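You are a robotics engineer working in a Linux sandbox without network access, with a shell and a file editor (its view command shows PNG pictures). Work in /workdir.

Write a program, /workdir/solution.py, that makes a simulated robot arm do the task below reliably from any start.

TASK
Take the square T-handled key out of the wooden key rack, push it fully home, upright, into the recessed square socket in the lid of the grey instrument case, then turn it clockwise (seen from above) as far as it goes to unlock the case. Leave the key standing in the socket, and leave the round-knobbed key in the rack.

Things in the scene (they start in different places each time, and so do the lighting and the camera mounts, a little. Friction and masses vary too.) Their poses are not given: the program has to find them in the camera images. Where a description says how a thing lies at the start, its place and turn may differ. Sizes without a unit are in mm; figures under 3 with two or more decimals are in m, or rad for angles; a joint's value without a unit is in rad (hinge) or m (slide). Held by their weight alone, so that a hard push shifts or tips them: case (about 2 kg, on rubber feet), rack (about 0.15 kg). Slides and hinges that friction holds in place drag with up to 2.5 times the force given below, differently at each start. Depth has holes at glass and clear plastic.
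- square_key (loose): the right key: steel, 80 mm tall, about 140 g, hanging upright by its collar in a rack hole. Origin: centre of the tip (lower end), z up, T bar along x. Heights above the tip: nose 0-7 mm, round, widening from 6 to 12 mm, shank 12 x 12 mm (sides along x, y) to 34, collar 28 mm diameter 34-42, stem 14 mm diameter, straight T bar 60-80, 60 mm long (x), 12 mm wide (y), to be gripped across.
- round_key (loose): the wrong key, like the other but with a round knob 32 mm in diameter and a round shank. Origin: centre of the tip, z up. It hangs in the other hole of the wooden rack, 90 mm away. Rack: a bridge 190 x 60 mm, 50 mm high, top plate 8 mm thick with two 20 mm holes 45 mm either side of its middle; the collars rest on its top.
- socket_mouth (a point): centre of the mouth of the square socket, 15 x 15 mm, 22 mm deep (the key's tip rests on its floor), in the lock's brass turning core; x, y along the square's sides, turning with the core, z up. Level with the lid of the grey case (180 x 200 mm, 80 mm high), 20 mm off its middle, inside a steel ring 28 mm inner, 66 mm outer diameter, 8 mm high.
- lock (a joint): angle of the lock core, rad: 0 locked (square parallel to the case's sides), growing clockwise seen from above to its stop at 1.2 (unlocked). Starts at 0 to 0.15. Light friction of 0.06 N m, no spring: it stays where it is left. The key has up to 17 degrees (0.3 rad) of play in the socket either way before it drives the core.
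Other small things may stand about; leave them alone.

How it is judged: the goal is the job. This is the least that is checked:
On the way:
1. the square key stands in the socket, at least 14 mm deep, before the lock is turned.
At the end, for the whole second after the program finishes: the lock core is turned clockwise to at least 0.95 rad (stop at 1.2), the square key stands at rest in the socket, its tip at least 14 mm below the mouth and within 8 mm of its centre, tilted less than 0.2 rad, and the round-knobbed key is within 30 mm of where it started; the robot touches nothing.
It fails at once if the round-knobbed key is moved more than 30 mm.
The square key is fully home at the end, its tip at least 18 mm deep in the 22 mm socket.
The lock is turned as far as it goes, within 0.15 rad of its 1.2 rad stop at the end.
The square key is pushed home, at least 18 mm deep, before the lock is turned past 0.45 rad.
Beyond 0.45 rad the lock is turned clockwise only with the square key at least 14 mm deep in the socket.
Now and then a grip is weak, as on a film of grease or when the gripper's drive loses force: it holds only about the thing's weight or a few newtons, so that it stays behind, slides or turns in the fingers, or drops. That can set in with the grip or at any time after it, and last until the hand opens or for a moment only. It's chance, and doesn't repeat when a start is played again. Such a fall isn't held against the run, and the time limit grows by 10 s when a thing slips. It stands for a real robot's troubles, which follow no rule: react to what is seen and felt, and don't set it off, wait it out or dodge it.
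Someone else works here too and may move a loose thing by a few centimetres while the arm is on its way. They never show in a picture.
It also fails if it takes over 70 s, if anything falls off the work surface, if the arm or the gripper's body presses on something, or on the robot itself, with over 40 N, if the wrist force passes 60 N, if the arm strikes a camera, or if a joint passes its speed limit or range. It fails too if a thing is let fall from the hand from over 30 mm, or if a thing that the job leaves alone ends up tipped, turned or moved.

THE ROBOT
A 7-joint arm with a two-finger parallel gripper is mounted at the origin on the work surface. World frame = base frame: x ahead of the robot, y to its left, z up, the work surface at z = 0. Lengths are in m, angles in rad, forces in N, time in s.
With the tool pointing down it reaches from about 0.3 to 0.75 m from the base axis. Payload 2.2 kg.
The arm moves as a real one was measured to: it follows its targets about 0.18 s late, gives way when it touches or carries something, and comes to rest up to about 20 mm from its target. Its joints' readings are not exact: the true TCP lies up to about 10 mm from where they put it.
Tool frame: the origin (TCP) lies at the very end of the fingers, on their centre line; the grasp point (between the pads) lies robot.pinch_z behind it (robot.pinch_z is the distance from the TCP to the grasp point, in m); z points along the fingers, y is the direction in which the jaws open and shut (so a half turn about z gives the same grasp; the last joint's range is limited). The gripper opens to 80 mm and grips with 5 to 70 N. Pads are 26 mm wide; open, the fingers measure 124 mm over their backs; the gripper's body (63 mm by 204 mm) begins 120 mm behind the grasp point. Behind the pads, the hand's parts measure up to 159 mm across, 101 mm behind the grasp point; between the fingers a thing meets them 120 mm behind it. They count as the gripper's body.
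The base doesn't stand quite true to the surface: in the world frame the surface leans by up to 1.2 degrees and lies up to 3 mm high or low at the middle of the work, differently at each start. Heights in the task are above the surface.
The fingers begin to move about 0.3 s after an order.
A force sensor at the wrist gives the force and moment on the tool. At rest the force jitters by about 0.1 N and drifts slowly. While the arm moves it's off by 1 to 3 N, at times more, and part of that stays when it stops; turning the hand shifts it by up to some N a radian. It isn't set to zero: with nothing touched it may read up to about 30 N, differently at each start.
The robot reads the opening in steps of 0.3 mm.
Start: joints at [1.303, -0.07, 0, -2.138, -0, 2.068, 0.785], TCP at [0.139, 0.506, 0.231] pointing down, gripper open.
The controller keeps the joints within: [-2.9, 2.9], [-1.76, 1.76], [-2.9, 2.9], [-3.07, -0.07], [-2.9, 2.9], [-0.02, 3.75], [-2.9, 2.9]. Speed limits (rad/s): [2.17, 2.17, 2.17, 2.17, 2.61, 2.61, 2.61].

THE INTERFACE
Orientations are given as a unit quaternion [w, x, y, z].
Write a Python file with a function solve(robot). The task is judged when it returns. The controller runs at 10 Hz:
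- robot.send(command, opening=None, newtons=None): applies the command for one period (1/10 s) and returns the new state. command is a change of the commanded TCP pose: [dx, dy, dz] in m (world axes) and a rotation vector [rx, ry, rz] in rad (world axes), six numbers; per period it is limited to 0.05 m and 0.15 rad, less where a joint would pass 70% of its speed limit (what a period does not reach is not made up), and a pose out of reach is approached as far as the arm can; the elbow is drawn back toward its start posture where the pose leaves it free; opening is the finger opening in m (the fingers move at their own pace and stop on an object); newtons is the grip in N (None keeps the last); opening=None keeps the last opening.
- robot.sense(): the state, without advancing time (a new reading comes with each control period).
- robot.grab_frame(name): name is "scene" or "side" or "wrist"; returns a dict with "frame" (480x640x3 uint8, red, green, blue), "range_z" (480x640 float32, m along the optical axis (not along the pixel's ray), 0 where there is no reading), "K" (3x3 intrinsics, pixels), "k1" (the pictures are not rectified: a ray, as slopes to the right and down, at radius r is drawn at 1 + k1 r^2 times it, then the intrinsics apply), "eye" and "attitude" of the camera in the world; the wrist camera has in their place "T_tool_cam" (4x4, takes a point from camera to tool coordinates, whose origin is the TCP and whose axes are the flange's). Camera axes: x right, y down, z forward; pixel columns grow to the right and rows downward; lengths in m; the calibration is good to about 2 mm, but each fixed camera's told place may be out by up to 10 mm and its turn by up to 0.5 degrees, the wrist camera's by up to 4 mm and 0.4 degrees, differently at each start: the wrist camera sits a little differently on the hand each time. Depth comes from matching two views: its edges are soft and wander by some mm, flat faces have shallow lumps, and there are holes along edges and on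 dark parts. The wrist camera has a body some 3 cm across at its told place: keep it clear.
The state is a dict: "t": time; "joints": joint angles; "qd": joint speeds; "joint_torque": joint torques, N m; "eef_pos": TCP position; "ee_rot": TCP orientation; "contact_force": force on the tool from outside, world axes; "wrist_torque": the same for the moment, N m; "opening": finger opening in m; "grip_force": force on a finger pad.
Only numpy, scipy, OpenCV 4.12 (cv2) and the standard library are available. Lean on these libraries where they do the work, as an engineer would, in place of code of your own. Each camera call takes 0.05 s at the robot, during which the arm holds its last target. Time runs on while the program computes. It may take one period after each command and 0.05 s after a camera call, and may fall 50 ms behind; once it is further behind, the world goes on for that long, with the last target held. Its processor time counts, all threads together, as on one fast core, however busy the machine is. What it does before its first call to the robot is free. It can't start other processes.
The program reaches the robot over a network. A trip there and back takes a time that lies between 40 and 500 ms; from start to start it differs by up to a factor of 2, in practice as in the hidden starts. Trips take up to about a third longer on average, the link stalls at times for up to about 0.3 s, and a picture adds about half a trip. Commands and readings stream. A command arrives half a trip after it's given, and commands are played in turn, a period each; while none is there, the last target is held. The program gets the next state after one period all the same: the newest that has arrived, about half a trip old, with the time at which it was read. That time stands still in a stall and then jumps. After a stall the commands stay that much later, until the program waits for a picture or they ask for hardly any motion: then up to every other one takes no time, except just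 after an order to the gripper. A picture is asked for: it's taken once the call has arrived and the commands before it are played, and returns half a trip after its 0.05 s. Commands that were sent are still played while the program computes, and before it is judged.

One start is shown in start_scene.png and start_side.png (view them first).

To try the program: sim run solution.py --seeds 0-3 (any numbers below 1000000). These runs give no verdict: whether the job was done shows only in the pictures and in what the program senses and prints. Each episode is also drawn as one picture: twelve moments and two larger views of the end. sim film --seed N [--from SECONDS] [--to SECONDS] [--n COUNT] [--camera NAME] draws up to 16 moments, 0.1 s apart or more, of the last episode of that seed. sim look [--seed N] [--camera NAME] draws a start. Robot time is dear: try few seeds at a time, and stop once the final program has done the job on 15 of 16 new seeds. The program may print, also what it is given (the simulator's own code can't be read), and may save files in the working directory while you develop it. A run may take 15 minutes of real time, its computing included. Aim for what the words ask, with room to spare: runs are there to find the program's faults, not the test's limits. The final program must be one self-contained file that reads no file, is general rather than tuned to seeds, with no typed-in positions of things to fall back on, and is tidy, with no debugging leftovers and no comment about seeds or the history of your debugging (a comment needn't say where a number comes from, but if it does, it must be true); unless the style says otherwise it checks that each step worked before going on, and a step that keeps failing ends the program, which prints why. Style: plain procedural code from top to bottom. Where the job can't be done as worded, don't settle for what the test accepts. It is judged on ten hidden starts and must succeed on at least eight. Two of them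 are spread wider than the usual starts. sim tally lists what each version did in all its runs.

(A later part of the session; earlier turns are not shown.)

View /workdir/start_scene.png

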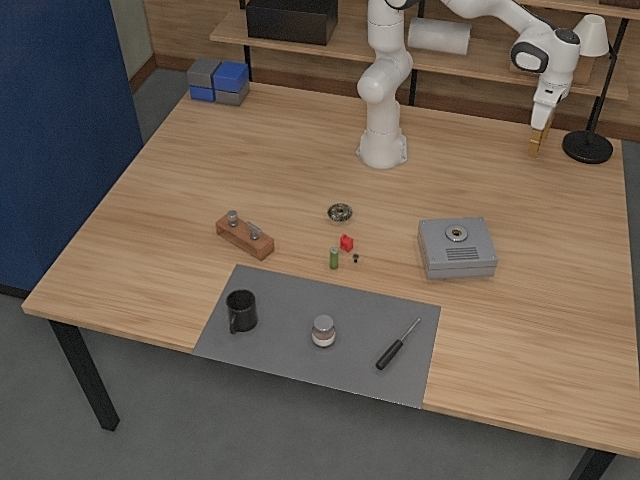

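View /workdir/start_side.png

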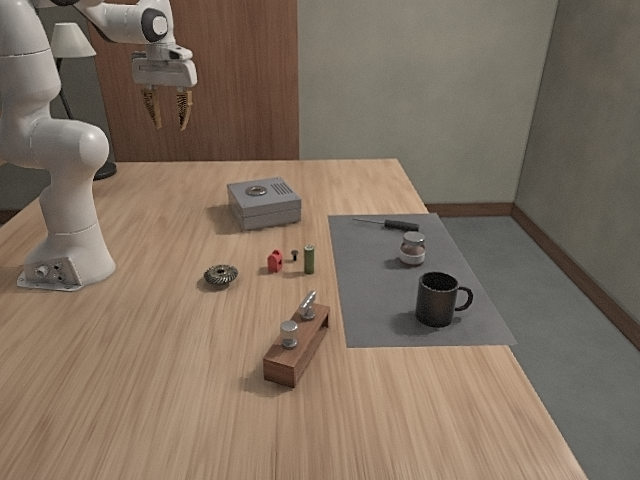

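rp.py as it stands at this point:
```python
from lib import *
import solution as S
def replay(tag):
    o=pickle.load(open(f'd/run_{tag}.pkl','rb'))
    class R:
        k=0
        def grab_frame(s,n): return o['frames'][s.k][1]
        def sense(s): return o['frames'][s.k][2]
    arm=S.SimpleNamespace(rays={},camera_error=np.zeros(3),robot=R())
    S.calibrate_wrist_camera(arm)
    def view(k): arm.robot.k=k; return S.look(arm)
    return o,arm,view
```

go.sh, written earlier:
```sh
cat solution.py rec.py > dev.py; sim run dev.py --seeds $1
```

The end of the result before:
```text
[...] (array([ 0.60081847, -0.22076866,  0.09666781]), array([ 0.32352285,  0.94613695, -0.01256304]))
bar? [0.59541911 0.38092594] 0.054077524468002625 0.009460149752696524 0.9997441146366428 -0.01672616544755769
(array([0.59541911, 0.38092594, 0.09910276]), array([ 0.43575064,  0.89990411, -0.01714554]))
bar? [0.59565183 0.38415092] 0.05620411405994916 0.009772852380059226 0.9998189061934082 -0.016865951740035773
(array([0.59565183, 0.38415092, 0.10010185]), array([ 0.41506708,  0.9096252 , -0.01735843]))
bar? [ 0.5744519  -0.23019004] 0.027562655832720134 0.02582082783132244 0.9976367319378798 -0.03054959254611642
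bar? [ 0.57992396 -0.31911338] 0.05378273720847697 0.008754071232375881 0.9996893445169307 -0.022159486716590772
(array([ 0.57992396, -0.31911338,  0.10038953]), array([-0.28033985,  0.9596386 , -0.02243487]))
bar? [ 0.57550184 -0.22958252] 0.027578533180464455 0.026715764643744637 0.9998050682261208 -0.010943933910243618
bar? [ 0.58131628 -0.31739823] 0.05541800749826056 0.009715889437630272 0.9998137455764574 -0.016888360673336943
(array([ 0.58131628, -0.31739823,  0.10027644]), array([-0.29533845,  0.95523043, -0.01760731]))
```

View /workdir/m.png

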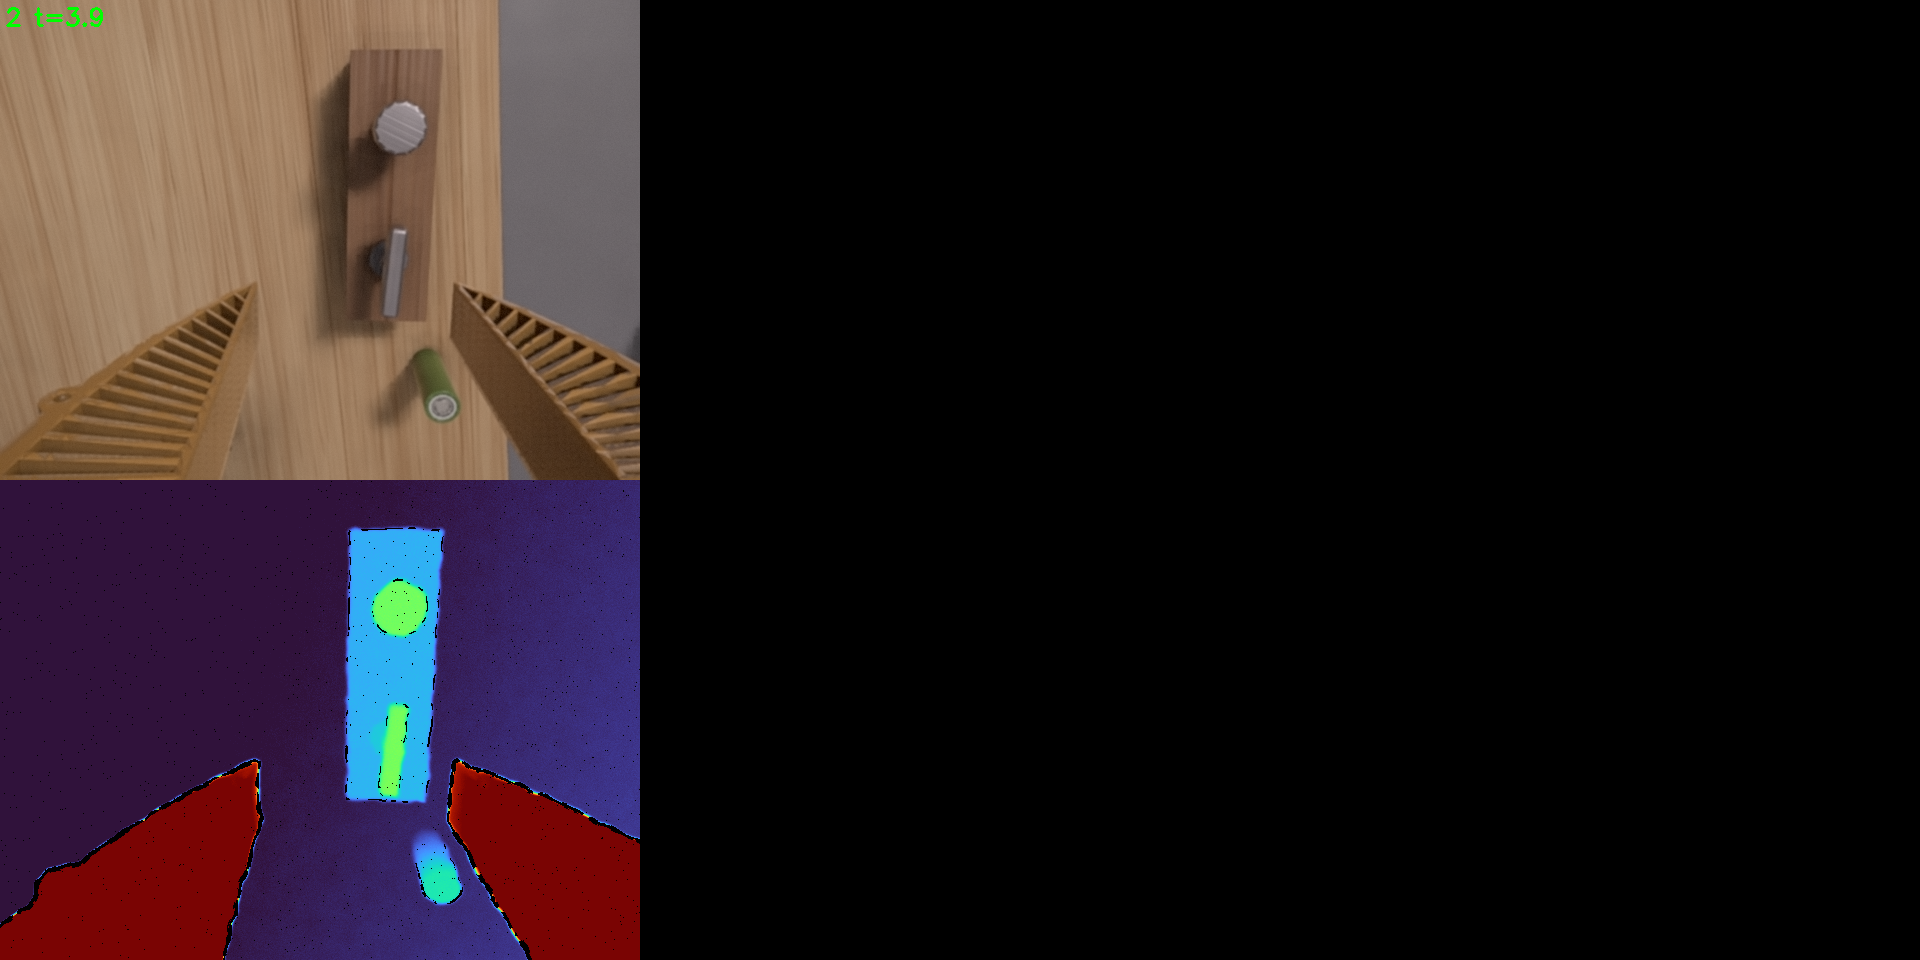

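```bash
cd /workdir; sh go.sh 1-8 > o.txt; cat > sm.py <<'E'
import sys,re
L=open(sys.argv[1]).read().split('\n'); k=lambda l:(re.match(r' {6}([fpt]) ',l) or [0,0])[1]
n=0
for i,l in enumerate(L):
    if k(l):
        n+=1
        if k(L[i+1])!=k(l): print(l,'n=%d'%n); n=0
    elif not re.search(r'bar\?|ring \[|drawn',l): print(re.sub(r'(\d\.\d{4})\d+',r'\1',l).replace('(forces smoothed over 0.04 s; joint_speed as a share of its limit)',''))
E
python3 sm.py o.txt
```

```text
seed 1: ran (30.68 s, 1.02 s of it while the program computed)
  peaks : {'wrist_N': 10.11, 'joint_speed': 0.3}
  printed:
    tag 7688
      f 8.3 1.2 [0.4 0.2 0.1] [-0.  0.  0.] [0.  0.1 0.2] n=23
    gripped 9.25 0.0099 59.9945 [-0.0005 -0.0001 -0.0301]
      f 11.2 1.0 [-2.  -1.1  0. ] [-1.  2.  0.] [ 0.4  0.2 -2.1] n=19
    held 1237 -0.0466 -0.0299 0.0284
    lock angle 0.0069
    held 1269 -0.0480 -0.0300 0.0283
    held 1250 -0.0497 -0.0300 0.0282
      f 20.0 1.1 [-0.4 -0.3 -0. ] [-2.  0.  0.] [-0.4 -0.2  0.2] n=25
      p 21.5 [  4.   -0.4 -24.2] [-1.7  1.6  5. ] 0.0 n=16
    held 2010 -0.0922 -0.0351 0.0260
    depth 0.0223
      t 26.0 1.719 0.277 [  1.7   0.9 -23.5] 0.00918 60 n=41
    RESULT depth 22.6 off 2.4 turned 1.696 case turn 0.000
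seed 2: ran (31.48 s, 1.41 s of it while the program computed)
  peaks : {'wrist_N': 11.83, 'joint_speed': 0.34}; upsets: ['case was moved 19 mm at 16.9 s']
  printed:
    tag 2059
      f 9.9 1.3 [0.6 0.1 0.1] [ 2. -1.  1.] [ 0.  -0.1 -0.3] n=18
    gripped 10.875 0.0099 59.9994 [ 3.0210e-05  2.7889e-04 -3.0022e-02]
      f 12.2 3.1 [-3.   0.5 -0. ] [ 2. 11. -1.] [ 0.5  0.1 -4. ] n=13
    held 1441 -0.0209 -0.0274 0.0297
    lock angle 0.0925
    held 1443 -0.0251 -0.0275 0.0298
    held 1406 -0.0221 -0.0275 0.0297
    held 1427 -0.0245 -0.0275 0.0300
      f 21.2 2.1 [ 0.1 -0.8 -0.1] [-2. -1.  4.] [-0.  -0.1  0.1] n=20
      p 22.3 [  2.    1.8 -22.8] [-2.  -0.8  6.7] 0.0 n=12
    held 1349 -0.0275 -0.0276 0.0295
    depth 0.0223
      t 26.5 1.704 0.283 [ -0.8   3.7 -22.5] 0.00891 60 n=37
    RESULT depth 22.7 off 2.3 turned 1.686 case turn 0.000
seed 3: ran (28.37 s, 1.4 s of it while the program computed)
  peaks : {'wrist_N': 11.04, 'joint_speed': 0.4}; upsets: ['case was moved 25 mm at 13.2 s']
  printed:
    tag 24836
      f 8.2 1.1 [4.3 0.3 1.4] [-1.  1.  3.] [-0.5  0.  -0.1] n=23
    gripped 9.225 0.0099 59.9939 [-0.0012  0.0001 -0.0307]
      f 10.6 1.6 [-4.5 -3.5 -0.1] [-10.   5.   1.] [ 1.  -0.2 -3.1] n=14
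    held 1384 -0.0114 -0.0313 0.0284
    lock angle 0.0763
    held 1397 -0.0122 -0.0312 0.0288
    held 1332 -0.0139 -0.0313 0.0284
      f 18.3 1.2 [ 0.1 -0.8  0.2] [-4.  0.  2.] [-0.4  0.4  0.6] n=22
      p 19.4 [  1.7  -0.7 -22. ] [-2.5  0.7  5.1] 0.0 n=12
    held 1391 -0.0164 -0.0313 0.0283
    depth 0.0220
      t 23.6 1.675 0.246 [  1.    0.2 -22.1] 0.00999 60 n=36
    RESULT depth 22.4 off 1.2 turned 1.687 case turn 0.000
seed 4: ran (30.26 s, 1.21 s of it while the program computed)
  peaks : {'wrist_N': 11.68, 'joint_speed': 0.37}
  printed:
    tag 62096
      f 10.4 1.0 [ 4.  -1.5  1.3] [-0. -0. -0.] [-0.2  0.2 -0.2] n=23
    gripped 11.4583 0.0099 59.9990 [-0.0002 -0.0002 -0.0309]
      f 12.9 1.4 [-4.6  1.4  0. ] [ 2.  7. -0.] [ 0.6 -0.5 -2.2] n=15
    held 1611 -0.0054 -0.0311 0.0308
    lock angle 0.1226
    held 1542 -0.0029 -0.0312 0.0306
    held 1598 -0.0063 -0.0312 0.0304
      f 20.6 1.5 [-0.3  0.2 -0.1] [ 1. -0.  2.] [-0.  -0.2  0.2] n=22
      p 21.7 [  1.8   0.7 -22.5] [-2.9  0.3  5.7] 0.0 n=12
    held 1601 -0.0044 -0.0312 0.0306
    depth 0.0223
      t 25.5 1.627 0.196 [  2.   -1.4 -22.4] 0.00999 60 n=33
    RESULT depth 22.6 off 2.2 turned 1.615 case turn 0.000
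seed 5: ran (29.18 s, 0.84 s of it while the program computed)
  peaks : {'wrist_N': 15.55, 'joint_speed': 0.28}
  printed:
    tag 11818
      f 7.5 1.0 [4.2 1.9 1.5] [-1. -1. -3.] [ 0.2 -0.2 -0.2] n=22
    gripped 8.5 0.0099 59.9989 [ 0.0013  0.0025  -0.0306]
      f 10.0 1.5 [-2.8 -5.3 -0.1] [-11.   3.  -2.] [ 0.3  0.4 -2.3] n=15
    held 1379 -0.0190 -0.0312 0.0308
    lock angle 0.0403
    held 1445 -0.0164 -0.0312 0.0308
    held 1442 -0.0156 -0.0313 0.0311
      f 18.6 1.1 [ 0.  -0.4  0.1] [-1. -2. -0.] [-0.1  0.4  0.5] n=23
      p 19.7 [  1.5   0.1 -22.1] [-3.   2.1  6.6] 0.0 n=12
    held 1418 -0.0265 -0.0313 0.0306
    depth 0.0219
      t 24.4 1.755 -0.018 [ -2.5  -0.1 -22.2] 0.01026 60 n=42
    RESULT depth 22.5 off 1.0 turned 1.749 case turn 0.009
seed 6: ran (29.75 s, 1.34 s of it while the program computed)
  peaks : {'wrist_N': 11.81, 'joint_speed': 0.35}
  printed:
    tag 27187
      f 9.4 1.0 [ 1.3 -0.2  0.4] [ 0. -0.  0.] [ 0.2  0.  -0.3] n=22
    gripped 10.3333 0.0097 59.9974 [ 0.0004  0.0010 -0.0306]
      f 11.7 1.1 [-3.2 -0.6  0.1] [-1.  9. -1.] [ 0.7  0.1 -4.1] n=14
    held 1606 -0.0076 -0.0311 0.0313
    lock angle -0.0215
    held 1621 -0.0096 -0.0312 0.0312
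    held 1572 -0.0074 -0.0311 0.0315
      f 19.2 2.0 [-0.9  0.7 -0.2] [4. 2. 3.] [-0.6  0.2  0.2] n=23
      p 20.3 [  1.6  -1.  -22.3] [-3.1 -0.3  5.7] 0.0 n=12
    held 1597 -0.0061 -0.0311 0.0314
    depth 0.0222
      t 25.1 1.753 -0.079 [  0.7   0.1 -22.1] 0.00999 60 n=42
    RESULT depth 22.6 off 1.9 turned 1.748 case turn 0.000
seed 7: ran (28.82 s, 1.5 s of it while the program computed)
  peaks : {'wrist_N': 8.87, 'joint_speed': 0.27}
  printed:
    tag 14716
      f 8.3 1.2 [3.2 0.6 1.1] [-1.  1.  6.] [ 0.1 -0.5  0.2] n=25
    gripped 9.1583 0.0099 59.9732 [-0.0005  0.0006    -0.0306]
      f 10.6 1.6 [-4.3 -3.2 -0.1] [-8.  5. -0.] [ 0.8  0.5 -2.3] n=14
    held 1645 -0.0090 -0.0311 0.0300
    lock angle 0.0751
    held 1700 -0.0106 -0.0311 0.0298
    held 1642 -0.0111 -0.0310 0.0299
      f 19.1 1.2 [-0.1  0.3 -0.1] [ 1. -1.  0.] [ 0.2 -0.2 -0.1] n=22
      p 20.1 [  1.4  -0.9 -21.9] [-1.8  1.9  6.5] 0.0 n=11
    held 1630 -0.0146 -0.0310 0.0299
    depth 0.0219
      t 24.2 1.667 0.233 [  1.    0.4 -21.7] 0.00999 60 n=36
    RESULT depth 22.3 off 1.2 turned 1.666 case turn 0.000
seed 8: ran (34.58 s, 1.52 s of it while the program computed)
  peaks : {'wrist_N': 11.62, 'joint_speed': 0.45}; upsets: ['case was moved 16 mm at 18.2 s']
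  printed:
    tag 1181
      f 10.3 1.0 [ 1.1 -0.3  0.3] [ 0. -0.  1.] [0.2 0.2 0. ] n=21
    gripped 11.2083 0.0097 59.9940 [-0.0006  0.0005 -0.0301]
      f 13.0 1.1 [ 0.1 -0.1  0. ] [-0.  1. -0.] [ 0.3 -0.4 -3.1] n=18
    held 1330 -0.0067 -0.0302 0.0294
    lock angle 0.0652
    held 1371 -0.0075 -0.0302 0.0296
    held 1367 -0.0096 -0.0302 0.0294
    held 1368 -0.0071 -0.0302 0.0295
      f 23.9 1.3 [-0.4  0.1 -0.1] [ 4.  2. -0.] [-1.9 -0.2  3. ] n=36
      p 25.6 [  0.5   1.6 -23.1] [-2.9 -0.9  5.7] 0.0 n=17
    held 1404 -0.0117 -0.0302 0.0295
    depth 0.0227
      t 29.9 1.702 0.235 [ -1.2   1.1 -23.2] 0.00999 60 n=38
    RESULT depth 23.0 off 1.9 turned 1.697 case turn 0.000
8 run
```

```bash
cd /workdir; for s in 5 6 4; do awk "/^seed $s:/{f=1;next} /^seed /{f=0} f" o.txt | grep -E '^ +t ' | awk '{printf "%s:%s ",$3,$4} END{print "\n"}'; done; for s in 1 5 ; do awk "/^seed $s:/{f=1;next} /^seed /{f=0} f" o.txt | grep -vE '^ +t |bar|ring'; done;  awk "/^seed 8:/{f=1;next} /^seed /{f=0} f" o.txt | grep -vE '^ +t |bar' | tail -65
```

```bash
cd /workdir; python3 -c "
from rp import *
ims=[]
for t in ('7688','2059','24836','62096','11818','27187'):
  o,arm,view=replay(t)
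  print(t,[(n,round(s['t'],1)) for n,f,s,i in o['frames']])
  r=[]
  for k in (2,3,4):
    v=view(k); pl=S.find_surface(v); h=S.height_above(pl,v.world); 
    if k==2: c=v.world[(abs(h-.05)<.003)].mean(0)
    P=v.world[abs(h-.05)<.004]; g=np.zeros((300,300),np.uint8); ij=((P[:,:2]-c[:2])/.0008+150).astype(int); ij=ij[(ij>=0).all(1)&(ij<300).all(1)]; g[ij[:,0],ij[:,1]]=255; r.append(g)
  ims.append(np.dstack(r))
cv2.imwrite('m.png',cv2.resize(np.vstack([np.hstack(ims[:3]),np.hstack(ims[3:])]),None,fx=2,fy=2))
"
```

View /workdir/m.png

```text
0.041:0.0 0.041:-0.005 0.041:0.003 0.054:0.047 0.099:0.085 0.159:0.083 0.226:0.077 0.296:0.075 0.367:0.071 0.438:0.082 0.508:0.073 0.579:0.054 0.65:0.032 0.72:0.008 0.79:-0.01 0.86:-0.038 0.93:-0.057 1.0:-0.078 1.07:-0.089 1.14:-0.113 1.21:-0.138 1.277:-0.153 1.338:-0.174 1.388:-0.178 1.429:-0.188 1.462:-0.188 1.487:-0.196 1.508:-0.197 1.527:-0.196 1.546:-0.203 1.564:-0.201 1.582:-0.208 1.6:-0.209 1.618:-0.17 1.635:-0.154 1.652:-0.14 1.669:-0.112 1.686:-0.079 1.703:-0.061 1.72:-0.036 1.737:-0.101 1.755:-0.018 

0.001:0.0 0.001:-0.003 0.003:0.026 0.034:0.029 0.087:0.047 0.15:0.035 0.216:0.024 0.285:0.007 0.353:0.034 0.422:0.045 0.491:0.05 0.561:0.018 0.631:0.003 0.7:-0.014 0.771:-0.037 0.841:-0.054 0.911:-0.082 0.981:-0.092 1.051:-0.115 1.121:-0.128 1.191:-0.136 1.259:-0.163 1.321:-0.177 1.375:-0.191 1.419:-0.2 1.453:-0.2 1.479:-0.215 1.501:-0.216 1.52:-0.21 1.539:-0.211 1.558:-0.219 1.576:-0.217 1.595:-0.226 1.613:-0.221 1.631:-0.221 1.649:-0.181 1.666:-0.167 1.684:-0.126 1.701:-0.113 1.718:-0.082 1.736:-0.083 1.753:-0.079 

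0.121:0.0 0.121:0.004 0.122:0.036 0.146:0.065 0.197:0.094 0.259:0.087 0.331:0.091 0.399:0.082 0.463:0.087 0.538:0.073 0.607:0.078 0.671:0.069 0.741:0.075 0.816:0.066 0.886:0.066 0.955:0.072 1.025:0.068 1.094:0.062 1.164:0.069 1.228:0.062 1.299:0.058 1.358:0.056 1.403:0.061 1.444:0.064 1.477:0.06 1.499:0.064 1.519:0.066 1.539:0.088 1.557:0.098 1.574:0.119 1.593:0.144 1.61:0.163 1.627:0.196 

  peaks (forces smoothed over 0.04 s; joint_speed as a share of its limit): {'wrist_N': 10.11, 'joint_speed': 0.3}
  printed:
    tag 7688
      f 6.2 47.5 [-4.8 -4.1 -1.8] [-13.  -4. -17.] [ 0.2  0.1 -0. ]
      f 6.2 47.5 [-4.8 -4.1 -1.8] [-13.  -4. -17.] [0.1 0.2 0.1]
      f 6.3 47.5 [-4.8 -4.1 -1.8] [-13.  -4. -16.] [-0.1  0.1  0. ]
      f 6.5 47.2 [-4.6 -3.9 -1.7] [-12.  -4. -15.] [ 0.6  0.2 -0. ]
      f 6.5 45.5 [-3.8 -3.2 -1.4] [ -9.  -5. -12.] [0.1 0.9 0.6]
      f 6.7 42.6 [-2.3 -2.  -0.9] [ -4.  -8. -10.] [ 0.2 -0.3  0.2]
      f 6.8 38.7 [-1.  -1.  -0.4] [ -0. -10.  -7.] [0.6 0.1 0.4]
      f 6.8 34.4 [-0.3 -0.4 -0.1] [  2. -10.  -5.] [ 0.2  0.6 -0.5]
      f 7.0 30.1 [0.2 0.  0. ] [ 3. -9. -3.] [-0.7  0.4  0.4]
      f 7.0 25.9 [0.4 0.3 0.1] [ 4. -8. -2.] [ 0.7  0.2 -0.2]
      f 7.2 21.9 [0.6 0.5 0.2] [ 4. -6. -1.] [-0.1  1.2  0.3]
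      f 7.2 18.0 [0.7 0.6 0.3] [ 4. -4.  0.] [ 0.2 -0.  -0.1]
      f 7.3 14.2 [0.9 0.8 0.3] [ 3. -3.  0.] [-0.6 -0.2  0.4]
      f 7.5 10.3 [1.2 1.  0.4] [ 3. -2.  1.] [0.4 0.3 0.6]
      f 7.5 6.9 [1.5 1.2 0.6] [ 2. -2.  1.] [-0.  -0.2  0. ]
      f 7.7 4.5 [1.8 1.4 0.7] [ 2. -1.  1.] [ 0.2 -0.1  0.1]
      f 7.8 3.2 [2.  1.5 0.7] [ 2. -1.  1.] [ 0.2 -0.2  0.4]
      f 7.8 2.6 [1.9 1.4 0.7] [ 1. -1.  1.] [0.1 0.3 0.2]
      f 8.0 2.4 [1.7 1.1 0.6] [ 1. -1.  0.] [0.5 0.1 0.4]
      f 8.1 2.2 [1.3 0.9 0.5] [ 1. -0.  0.] [0.1 0.3 0. ]
      f 8.2 2.0 [1.  0.6 0.3] [0. 0. 0.] [ 0.4 -0.   0.3]
      f 8.2 1.6 [0.7 0.4 0.2] [-0.  0.  0.] [-0.   0.3  0.1]
      f 8.3 1.2 [0.4 0.2 0.1] [-0.  0.  0.] [0.  0.1 0.2]
    gripped 9.25 0.00999 59.99457411468029 [-0.00053609 -0.00013247 -0.03018454]
      f 9.3 36.0 [-0.  0.  0.] [0. 0. 0.] [-0.2 -0.1  0.1]
      f 9.4 36.0 [ 0. -0.  0.] [-0. -0.  0.] [-0.4 -0.2 -0.7]
      f 9.6 35.9 [-0.  -0.1  0. ] [-0.  0.  0.] [ 0.1  0.3 -1.8]
      f 9.7 35.6 [-0.4 -0.3  0. ] [-1.  1. -0.] [-0.5 -0.7 -2.2]
      f 9.8 34.2 [-1.6 -1.2  0. ] [-2.  3. -0.] [-0.7 -0.2 -1.8]
      f 9.8 32.3 [-3.2 -2.6  0. ] [-5.  6. -1.] [-0.5 -0.4 -2. ]
      f 9.9 29.5 [-4.5 -3.7  0.1] [-6.  8. -1.] [-0.5 -0.2 -2.7]
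      f 10.1 25.8 [-5.2 -4.3  0.1] [-6.  8. -1.] [ 0.7  0.2 -1.5]
      f 10.2 21.0 [-5.4 -4.4  0.1] [-6.  8. -1.] [-0.  -0.2 -1. ]
      f 10.2 16.0 [-5.5 -4.3  0.1] [-6.  8. -1.] [ 0.3  0.1 -1.3]
      f 10.3 11.8 [-5.5 -4.1  0.1] [-6.  8. -1.] [ 0.5 -0.1 -1.5]
      f 10.4 8.8 [-5.5 -3.7  0.1] [-6.  9. -0.] [ 0.3  0.2 -1.1]
      f 10.6 6.9 [-5.3 -3.3  0.1] [-6.  9. -0.] [ 0.2 -0.2 -2.2]
      f 10.7 5.5 [-4.8 -2.7  0. ] [-5.  7. -0.] [ 0.4  0.  -2.1]
      f 10.8 4.2 [-4.2 -2.2  0. ] [-4.  6. -0.] [ 0.3  0.3 -2.1]
      f 10.8 3.1 [-3.5 -1.8  0. ] [-3.  5. -0.] [ 0.   0.6 -1.5]
      f 10.9 2.2 [-2.9 -1.6  0. ] [-2.  4. -0.] [ 0.5  0.4 -1.6]
      f 11.1 1.5 [-2.4 -1.3  0. ] [-2.  3.  0.] [ 0.1  0.3 -1.7]
      f 11.2 1.0 [-2.  -1.1  0. ] [-1.  2.  0.] [ 0.4  0.2 -2.1]
    held 1237 -0.046693522177239426 -0.029941537144517163 0.02843504597275373
    lock angle 0.00693407001042301
    held 1269 -0.04804869383806155 -0.030072358798994673 0.02831016425260215
    held 1250 -0.04974324589388509 -0.030042893632961868 0.0282457546457756
      f 17.6 32.9 [ 8.2 -1.6  2.3] [  4. -14.  13.] [-0.1  0.  -0.2]
      f 17.7 32.8 [ 8.2 -1.7  2.3] [  4. -14.  13.] [-0.2  0.  -0.2]
      f 17.8 32.8 [ 8.2 -1.8  2.3] [  3. -14.  13.] [-0.1  0.2 -0.1]
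      f 17.9 32.9 [ 7.9 -1.9  2.2] [  3. -14.  13.] [0.3 0.2 0.2]
      f 18.0 33.0 [ 7.5 -1.9  2.1] [  3. -13.  11.] [-0.1  0.2 -0.2]
      f 18.1 32.9 [ 6.8 -1.6  1.9] [  3. -11.   9.] [ 0.1  0.4 -0. ]
      f 18.2 32.3 [ 5.8 -1.   1.6] [ 3. -9.  6.] [-0.  -0.   0.1]
      f 18.3 31.1 [ 4.9 -0.5  1.3] [ 4. -7.  4.] [0.4 0.1 0.3]
      f 18.4 29.6 [ 3.8 -0.2  1. ] [ 4. -6.  3.] [-0.  -0.1  0.1]
      f 18.5 27.8 [2.9 0.  0.7] [ 3. -4.  1.] [-0.2 -0.2  0.1]
      f 18.6 25.7 [2.  0.2 0.5] [ 3. -3.  0.] [-0.3 -0.2  0.2]
      f 18.7 23.4 [1.3 0.2 0.3] [ 2. -2. -0.] [ 0.  -0.3 -0.1]
      f 18.8 21.0 [0.8 0.2 0.1] [ 2. -2. -1.] [ 0.  -0.   0.4]
      f 18.9 18.4 [0.4 0.2 0.1] [ 1. -1. -1.] [-0.1  0.1  0.4]
      f 19.0 15.8 [ 0.2  0.2 -0. ] [ 1. -1. -1.] [ 0.  -0.1 -0.1]
      f 19.1 13.3 [-0.   0.2 -0. ] [ 1. -1. -1.] [-0.3 -0.3 -0.3]
      f 19.2 10.8 [-0.1  0.2 -0.1] [ 0. -0. -1.] [-0.6 -0.6 -0.2]
      f 19.3 8.3 [-0.2  0.2 -0.1] [ 0. -0. -1.] [ 0.4 -0.5 -0.2]
      f 19.4 6.0 [-0.2  0.1 -0.1] [ 0. -0. -1.] [ 0.2 -0.1 -0.4]
      f 19.5 3.9 [-0.2  0.  -0. ] [-0. -0. -1.] [ 0.2 -0.4 -0. ]
      f 19.6 2.5 [-0.2 -0.1 -0. ] [-1. -0. -0.] [ 0.1 -0.2 -0.2]
      f 19.7 1.7 [-0.3 -0.1 -0. ] [-1. -0. -0.] [-0.4 -0.2  0.1]
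      f 19.8 1.3 [-0.4 -0.2 -0. ] [-1. -0. -0.] [-0.2 -0.2  0.1]
      f 19.9 1.2 [-0.4 -0.3 -0. ] [-2.  0. -0.] [-0.3 -0.2  0. ]
      f 20.0 1.1 [-0.4 -0.3 -0. ] [-2.  0.  0.] [-0.4 -0.2  0.2]
      p 20.0 [ 1.1 -0.4 -8.6] [-0.4 -0.2  0.2] 0.0
      p 20.1 [ 1.2 -0.4 -8.8] [-0.7 -0.1  0.2] 0.0
      p 20.2 [ 1.2 -0.4 -9.1] [-0.6  0.   0.4] 0.0
      p 20.3 [ 1.3 -0.5 -9.8] [-0.4  0.   0.3] 0.0
      p 20.4 [  1.4  -0.8 -11.2] [-0.8  0.2  0.6] 0.0
      p 20.5 [  1.4  -0.7 -13.1] [-0.1  0.  -0.1] 0.0
      p 20.6 [  1.6  -0.7 -15.1] [-0.7  0.   0.7] 0.0
      p 20.7 [  1.8  -0.6 -17. ] [-1.  -0.1  0.6] 0.0
      p 20.8 [  1.9  -0.6 -18.9] [-1.   0.2  0.6] 0.0
      p 20.9 [  2.1  -0.5 -20.7] [-1.   0.1  0.7] 0.0
      p 21.0 [  2.2  -0.5 -22.4] [-1.5  0.9  2.9] 0.0
      p 21.1 [  2.8  -0.6 -22.6] [-1.5  0.8  3. ] 0.0
      p 21.2 [  2.8  -0.6 -22.7] [-1.4  1.1  3.6] 0.0
      p 21.3 [  3.1  -0.6 -22.8] [-1.6  1.4  4.3] 0.0
      p 21.4 [  3.6  -0.5 -23.3] [-1.6  1.4  4.7] 0.0
      p 21.5 [  4.   -0.4 -24.2] [-1.7  1.6  5. ] 0.0
    held 2010 -0.09229833056999379 -0.03516333675685359 0.02608566732777248
    depth 0.022333294190911193
    RESULT depth 22.6 off 2.4 turned 1.696 case turn 0.000
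  peaks (forces smoothed over 0.04 s; joint_speed as a share of its limit): {'wrist_N': 15.55, 'joint_speed': 0.28}
  printed:
    tag 11818
      f 5.4 47.9 [-8.2 -1.  -2.5] [13. -6. -2.] [ 0.1 -0.1 -0.3]
      f 5.5 47.8 [-8.1 -1.1 -2.5] [12. -6. -2.] [ 0.1 -0.1 -0.1]
      f 5.6 47.8 [-8.1 -1.2 -2.5] [12. -6. -2.] [ 0.5 -0.1 -0.5]
      f 5.7 47.7 [-8.3 -1.6 -2.6] [11. -5. -2.] [ 0.3 -0.3 -0. ]
      f 5.8 47.5 [-8.7 -2.2 -2.8] [ 9. -3. -3.] [-0.  -0.4  0.6]
      f 5.9 46.3 [-8.6 -2.5 -2.8] [ 7. -1. -3.] [-0.3 -0.2  0.5]
      f 6.0 43.7 [-7.6 -2.2 -2.5] [ 5.  0. -3.] [ 0.2 -0.4 -0.2]
      f 6.1 40.5 [-6.2 -1.7 -2. ] [ 4.  1. -3.] [-0.2  0.1 -0.3]
      f 6.2 37.1 [-4.7 -1.1 -1.5] [ 4.  1. -3.] [-0.3 -0.4 -0.2]
      f 6.3 34.0 [-3.2 -0.6 -1. ] [ 3.  2. -3.] [-0.7  0.  -0.5]
      f 6.4 31.0 [-2.  -0.2 -0.6] [ 2.  2. -3.] [-0.1 -0.  -0.4]
      f 6.5 27.9 [-1.1  0.1 -0.3] [ 2.  2. -3.] [ 0.7 -0.5 -0.5]
      f 6.6 24.5 [-0.3  0.4 -0. ] [ 1.  2. -3.] [ 0.1  0.3 -0.4]
      f 6.7 20.6 [0.3 0.7 0.2] [ 1.  2. -3.] [-0.2  0.4  0.8]
      f 6.8 16.5 [0.9 1.  0.4] [ 1.  2. -3.] [-0.2 -0.4 -0.4]
      f 6.9 12.4 [1.6 1.3 0.6] [ 1.  2. -3.] [ 0.1  0.1 -1. ]
      f 7.0 8.4 [2.4 1.6 0.9] [ 1.  1. -3.] [ 0.4  0.1 -0.4]
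      f 7.1 5.1 [3.1 1.9 1.1] [ 1.  1. -3.] [-0.3 -0.2 -0.3]
      f 7.2 2.8 [3.7 2.1 1.3] [ 1.  0. -3.] [-0.3  0.1 -0.2]
      f 7.3 1.5 [4.  2.2 1.4] [ 0. -0. -3.] [-0.1 -0.3 -0.2]
      f 7.4 1.1 [4.2 2.1 1.5] [-0. -1. -3.] [ 0.1 -0.5 -0.1]
      f 7.5 1.0 [4.2 1.9 1.5] [-1. -1. -3.] [ 0.2 -0.2 -0.2]
    gripped 8.5 0.00999 59.998950781300664 [ 0.00135858  0.0025899  -0.03063748]
      f 8.6 36.0 [-0. -0. -0.] [0. 0. 0.] [-0.1  0.1  0.2]
      f 8.7 36.0 [ 0. -0.  0.] [-0. -0.  0.] [-0.  -0.3  0.1]
      f 8.8 36.0 [-0.  -0.1 -0. ] [-1. -0.  0.] [ 0.5  0.5 -2.4]
      f 8.9 35.9 [-0.2 -0.2 -0. ] [-1. -0.  0.] [ 0.4  0.3 -2.4]
      f 9.0 35.2 [-0.9 -1.2 -0. ] [-3.  1. -0.] [-0.4 -0.7 -2.8]
      f 9.1 33.8 [-2.6 -2.  -0.1] [-4.  4.  0.] [-0.9 -0.4 -2.9]
      f 9.2 32.3 [-4.  -2.4 -0.1] [-5.  5.  1.] [-0.1 -0.8 -3.2]
      f 9.3 29.4 [-4.6 -2.8 -0.1] [-5.  4.  1.] [ 0.  -0.8 -3.2]
      f 9.4 25.0 [-4.8 -2.9 -0.1] [-6.  3.  1.] [ 0.5 -0.1 -3.7]
      f 9.5 19.8 [-4.9 -2.8 -0.1] [-6.  2.  1.] [ 0.4 -1.  -2.9]
      f 9.6 14.5 [-4.8 -2.8 -0.1] [-7.  2.  2.] [ 0.6 -0.9 -2. ]
      f 9.7 9.8 [-4.6 -3.  -0.1] [-8.  3.  2.] [ 0.8  0.6 -1.8]
      f 9.8 6.0 [-4.3 -3.8 -0.1] [-10.   4.   0.] [ 0.5 -0.1 -2.3]
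      f 9.9 3.3 [-3.6 -4.9 -0.1] [-11.   4.  -1.] [ 0.3  0.9 -2.3]
      f 10.0 1.5 [-2.8 -5.3 -0.1] [-11.   3.  -2.] [ 0.3  0.4 -2.3]
    held 1379 -0.01906700656336072 -0.03128994149975386 0.03081484381744021
    lock angle 0.040389643542455334
    held 1445 -0.016463426320740944 -0.03128687214748208 0.030807599325720962
    held 1442 -0.015660825124254884 -0.03130416185652355 0.031109615482870927
      f 16.4 33.6 [ 8.5 -0.7  2.3] [  7. -11.  12.] [-0.1  0.  -0. ]
      f 16.5 33.6 [ 8.5 -0.6  2.3] [  7. -11.  12.] [0.  0.1 0.1]
      f 16.6 33.7 [ 8.5 -0.6  2.3] [  7. -11.  11.] [ 0.1  0.1 -0.2]
      f 16.7 33.7 [ 8.3 -0.9  2.3] [  6. -10.  11.] [0.1 0.3 0.2]
      f 16.8 33.8 [ 7.8 -1.3  2.2] [ 4. -9.  9.] [-0.9 -0.1  0.7]
      f 16.9 33.7 [ 6.8 -1.5  2. ] [ 3. -7.  8.] [-0.1 -0.   0. ]
      f 17.0 33.0 [ 5.6 -1.4  1.7] [ 2. -4.  6.] [0.4 0.5 1. ]
      f 17.1 31.9 [ 4.3 -1.3  1.3] [ 1. -3.  4.] [0.1 0.1 0.2]
      f 17.2 30.4 [ 3.2 -1.1  1. ] [ 1. -2.  3.] [ 0.3 -0.  -0.2]
      f 17.3 28.7 [ 2.2 -0.8  0.7] [ 0. -1.  2.] [-0.1 -0.4  1. ]
      f 17.4 26.7 [ 1.3 -0.6  0.4] [ 0. -0.  1.] [-0.1  0.4  0.6]
      f 17.5 24.5 [ 0.7 -0.4  0.2] [-0.  0. -0.] [-0.  -0.2  0.4]
      f 17.6 22.1 [ 0.2 -0.2  0.1] [-0.  0. -0.] [-0.5  0.1  0.1]
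      f 17.7 19.6 [-0.1 -0.1 -0. ] [-0.  0. -1.] [-0.  -0.  -0.5]
      f 17.8 17.0 [-0.3  0.  -0.1] [-0. -0. -1.] [-0.4  0.1 -0.3]
      f 17.9 14.5 [-0.4  0.1 -0.1] [-0. -0. -1.] [ 0.2 -0.3  0.1]
      f 18.0 12.0 [-0.4  0.1 -0.1] [-0. -0. -1.] [0.1 0.1 0.3]
      f 18.1 9.6 [-0.4  0.2 -0.1] [-0. -1. -1.] [0.4 0.3 0.4]
      f 18.2 7.1 [-0.4  0.1 -0.1] [-0. -1. -1.] [-0.5 -0.2  0.4]
      f 18.3 4.8 [-0.3  0.1 -0.1] [-0. -1. -1.] [-0.5  0.4  0. ]
      f 18.4 2.9 [-0.1  0.1 -0.1] [-0. -1. -1.] [-0.1  0.3  0.5]
      f 18.5 1.8 [-0.1 -0.3  0. ] [-1. -2. -0.] [ 0.1 -0.1  0.2]
      f 18.6 1.1 [ 0.  -0.4  0.1] [-1. -2. -0.] [-0.1  0.4  0.5]
      p 18.6 [ 0.9 -0.2 -8.8] [-0.1  0.4  0.5] 0.0
      p 18.7 [ 0.9 -0.2 -9. ] [-0.2  0.5  0.5] 0.0
      p 18.8 [ 0.9 -0.2 -9.1] [-0.3  0.5  0.6] 0.0
      p 18.9 [ 0.9 -0.2 -9.5] [-0.7  0.8  0.9] 0.0
      p 19.0 [  1.   -0.2 -10.6] [-0.9  0.9  0.8] 0.0
      p 19.1 [  1.   -0.1 -12.2] [-0.7  0.8  0.6] 0.0
      p 19.2 [  1.1  -0.1 -14.1] [-0.9  0.8  0.9] 0.0
      p 19.3 [  1.1  -0.  -16.1] [-0.7  0.9  1.1] 0.0
      p 19.4 [  1.2   0.1 -18. ] [-1.2  1.   1.6] 0.0
      p 19.5 [  1.2   0.1 -19.8] [-1.4  1.1  0.9] 0.0
      p 19.6 [  1.2   0.2 -21.5] [-1.2  1.6  1.3] 0.0
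      p 19.7 [  1.5   0.1 -22.1] [-3.   2.1  6.6] 0.0
    held 1418 -0.026567397141610567 -0.031344917835518155 0.030614212232793914
    depth 0.02190352845251351
    RESULT depth 22.5 off 1.0 turned 1.749 case turn 0.009
    held 1330 -0.00678291610136695 -0.030256639500934258 0.0294061396968659
    ring [0.41296296 0.34790714 0.03120514] 475
    lock angle 0.06527890762746047
    held 1371 -0.007573746171052406 -0.03026687751931924 0.02960016604934665
    held 1367 -0.00969626750876762 -0.030282086608152597 0.029449552076784045
    ring [0.42098323 0.36315738 0.03178917] 400
    held 1368 -0.007155867099171926 -0.030294910174906025 0.029513272580793653
    ring [0.42147453 0.36300384 0.03167262] 353
      f 20.4 32.6 [ 7.7 -0.1  1.9] [-18. -16. -14.] [-0.2  0.1 -0. ]
      f 20.6 32.6 [ 7.8 -0.2  1.9] [-18. -16. -14.] [-0.2  0.   0.1]
      f 20.6 32.6 [ 7.8 -0.2  1.9] [-18. -16. -14.] [-0.   0.2  0.1]
      f 20.8 32.5 [7.4 0.  1.9] [-17. -15. -14.] [-0.3  0.2  0. ]
      f 20.9 32.1 [6.6 0.4 1.7] [-14. -13. -12.] [-0.1  0.2  0.3]
      f 20.9 31.2 [5.8 0.7 1.5] [-11. -11. -10.] [0.1 0.1 0. ]
      f 21.1 30.0 [4.9 0.9 1.4] [ -8. -10.  -8.] [-0.6  0.3 -0.1]
      f 21.1 28.6 [4.1 1.  1.2] [-4. -9. -6.] [-0.  -0.1  0.2]
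      f 21.2 27.0 [3.4 1.2 1.1] [-1. -8. -4.] [ 0.1 -0.2  0.2]
      f 21.4 25.4 [2.9 1.4 1. ] [ 2. -8. -2.] [-0.6  0.6 -0.3]
      f 21.4 23.5 [2.5 1.7 0.9] [ 5. -8. -1.] [-0.1  0.3  0. ]
      f 21.6 21.6 [2.  1.6 0.8] [ 6. -8.  0.] [-0.2  0.1  0.4]
      f 21.6 19.3 [1.4 1.4 0.6] [ 6. -6.  1.] [-0.2  0.3  0. ]
      f 21.8 16.7 [1.  1.1 0.4] [ 5. -5.  1.] [-0.1 -0.1 -0.2]
      f 21.9 14.2 [0.6 0.9 0.3] [ 5. -4.  1.] [-0.5  0.   0.3]
      f 21.9 11.5 [0.3 0.6 0.2] [ 4. -3.  1.] [-0.3 -0.1  0.3]
      f 22.1 9.2 [0.1 0.4 0.1] [ 3. -2.  1.] [ 0.6 -0.1 -0.3]
      f 22.2 6.7 [-0.1  0.2  0. ] [ 2. -2.  1.] [ 0.3 -0.1 -0.2]
      f 22.2 4.3 [-0.2  0.1 -0. ] [ 2. -1.  1.] [-0.1  0.2  0.2]
      f 22.4 2.7 [-0.2  0.  -0. ] [ 1. -1.  1.] [-0.2  0.   0.6]
      f 22.4 1.6 [-0.2  0.  -0. ] [ 1. -1.  1.] [-0.4 -0.1  1. ]
      f 22.6 1.5 [-0.2 -0.  -0.1] [ 1. -0.  1.] [-0.6 -0.1  1. ]
      f 22.6 1.5 [-0.2 -0.  -0.1] [ 2. -0.  1.] [-0.5 -0.2  1.1]
      f 22.8 1.5 [-0.2 -0.  -0.1] [2. 0. 1.] [-0.6 -0.2  1.2]
      f 22.9 1.5 [-0.2  0.  -0.1] [2. 0. 1.] [-0.7 -0.1  1.4]
      f 22.9 1.4 [-0.2  0.  -0.1] [2. 0. 1.] [-0.7 -0.1  1.5]
      f 23.1 1.4 [-0.2  0.  -0. ] [3. 1. 1.] [-0.9 -0.1  1.5]
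      f 23.1 1.4 [-0.2  0.  -0.1] [3. 1. 0.] [-1.  -0.1  1.7]
      f 23.2 1.4 [-0.3  0.  -0.1] [3. 1. 0.] [-1.  -0.   1.7]
      f 23.4 1.4 [-0.3  0.  -0.1] [3. 1. 0.] [-1.1 -0.   1.8]
      f 23.4 1.4 [-0.3  0.  -0.1] [3. 1. 0.] [-1.2 -0.2  2. ]
      f 23.6 1.4 [-0.3  0.1 -0.1] [3. 2. 0.] [-1.4 -0.1  2.3]
      f 23.6 1.4 [-0.3  0.1 -0.1] [4. 2. 0.] [-1.4 -0.1  2.3]
      f 23.8 1.3 [-0.3  0.1 -0.1] [4. 2. 0.] [-1.6 -0.1  2.5]
      f 23.9 1.3 [-0.4  0.1 -0.1] [ 4.  2. -0.] [-1.8 -0.1  2.6]
      f 23.9 1.3 [-0.4  0.1 -0.1] [ 4.  2. -0.] [-1.9 -0.2  3. ]
      p 23.9 [ 1.3  0.4 -8.2] [-1.9 -0.2  3. ] 0.0
      p 24.1 [ 1.3  0.4 -8.2] [-1.9 -0.2  3. ] 0.04
      p 24.1 [ 1.4  0.4 -8.2] [-2.2 -0.2  3.4] 0.07
      p 24.2 [ 1.4  0.5 -8.3] [-2.6  0.   4.4] 0.09
      p 24.4 [ 1.4  0.7 -8.4] [-2.8 -0.5  5.3] 0.09
      p 24.4 [ 1.3  0.9 -8.6] [-2.4 -0.9  6.5] 0.08
      p 24.6 [ 1.3  1.  -8.7] [-2.8 -1.1  6.8] 0.04
      p 24.7 [ 1.3  1.1 -8.7] [-2.6 -1.3  7.2] -0.0
      p 24.8 [ 1.2  1.2 -8.8] [-2.6 -1.7  7. ] -0.05
      p 24.9 [ 1.1  1.2 -9.2] [-2.6 -0.9  3.1] -0.09
      p 25.0 [  0.7   1.5 -13.3] [-1.4  0.1  1.3] -0.12
      p 25.1 [  0.6   1.5 -17.5] [-0.4  0.3  1.1] -0.06
      p 25.1 [  0.4   1.4 -20.5] [-1.3 -0.2  0.4] 0.0
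      p 25.2 [  0.3   1.4 -22.3] [-1.5  0.4  1.1] 0.0
      p 25.4 [  0.4   1.5 -23. ] [-1.8 -0.8  4.2] 0.0
      p 25.4 [  0.5   1.5 -23. ] [-2.5 -0.4  4.1] 0.0
      p 25.6 [  0.5   1.6 -23.1] [-2.9 -0.9  5.7] 0.0
    held 1404 -0.01173303337106713 -0.030292866043086532 0.02955369704722483
    depth 0.022731187102098302
    ring [0.42092134 0.36277674 0.0317273 ] 424
    RESULT depth 23.0 off 1.9 turned 1.697 case turn 0.000
```

```text
7688 [('wrist', 0.1), ('scene', 0.3), ('wrist', 3.8), ('wrist', 6.0), ('wrist', 12.5), ('wrist', 15.8), ('wrist', 17.5), ('wrist', 22.0), ('wrist', 29.1), ('side', 29.4)]
2059 [('wrist', 0.4), ('scene', 0.7), ('wrist', 6.1), ('wrist', 8.1), ('wrist', 13.6), ('wrist', 16.3), ('wrist', 18.0), ('wrist', 19.2), ('wrist', 22.9), ('wrist', 29.8), ('side', 30.1)]
24836 [('wrist', 0.3), ('scene', 0.6), ('wrist', 4.1), ('wrist', 5.8), ('wrist', 12.0), ('wrist', 14.8), ('wrist', 16.1), ('wrist', 20.0), ('wrist', 26.7), ('side', 27.0)]
62096 [('wrist', 0.2), ('scene', 0.4), ('wrist', 6.5), ('wrist', 8.2), ('wrist', 14.4), ('wrist', 16.7), ('wrist', 18.4), ('wrist', 22.3), ('wrist', 28.6), ('side', 28.9)]
11818 [('wrist', 0.2), ('scene', 0.4), ('wrist', 3.4), ('wrist', 5.2), ('wrist', 11.4), ('wrist', 14.6), ('wrist', 16.3), ('wrist', 20.3), ('wrist', 27.5), ('side', 27.8)]
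27187 [('wrist', 0.1), ('scene', 0.3), ('wrist', 5.4), ('wrist', 7.2), ('wrist', 13.1), ('wrist', 15.3), ('wrist', 16.9), ('wrist', 21.0), ('wrist', 28.2), ('side', 28.4)]
```

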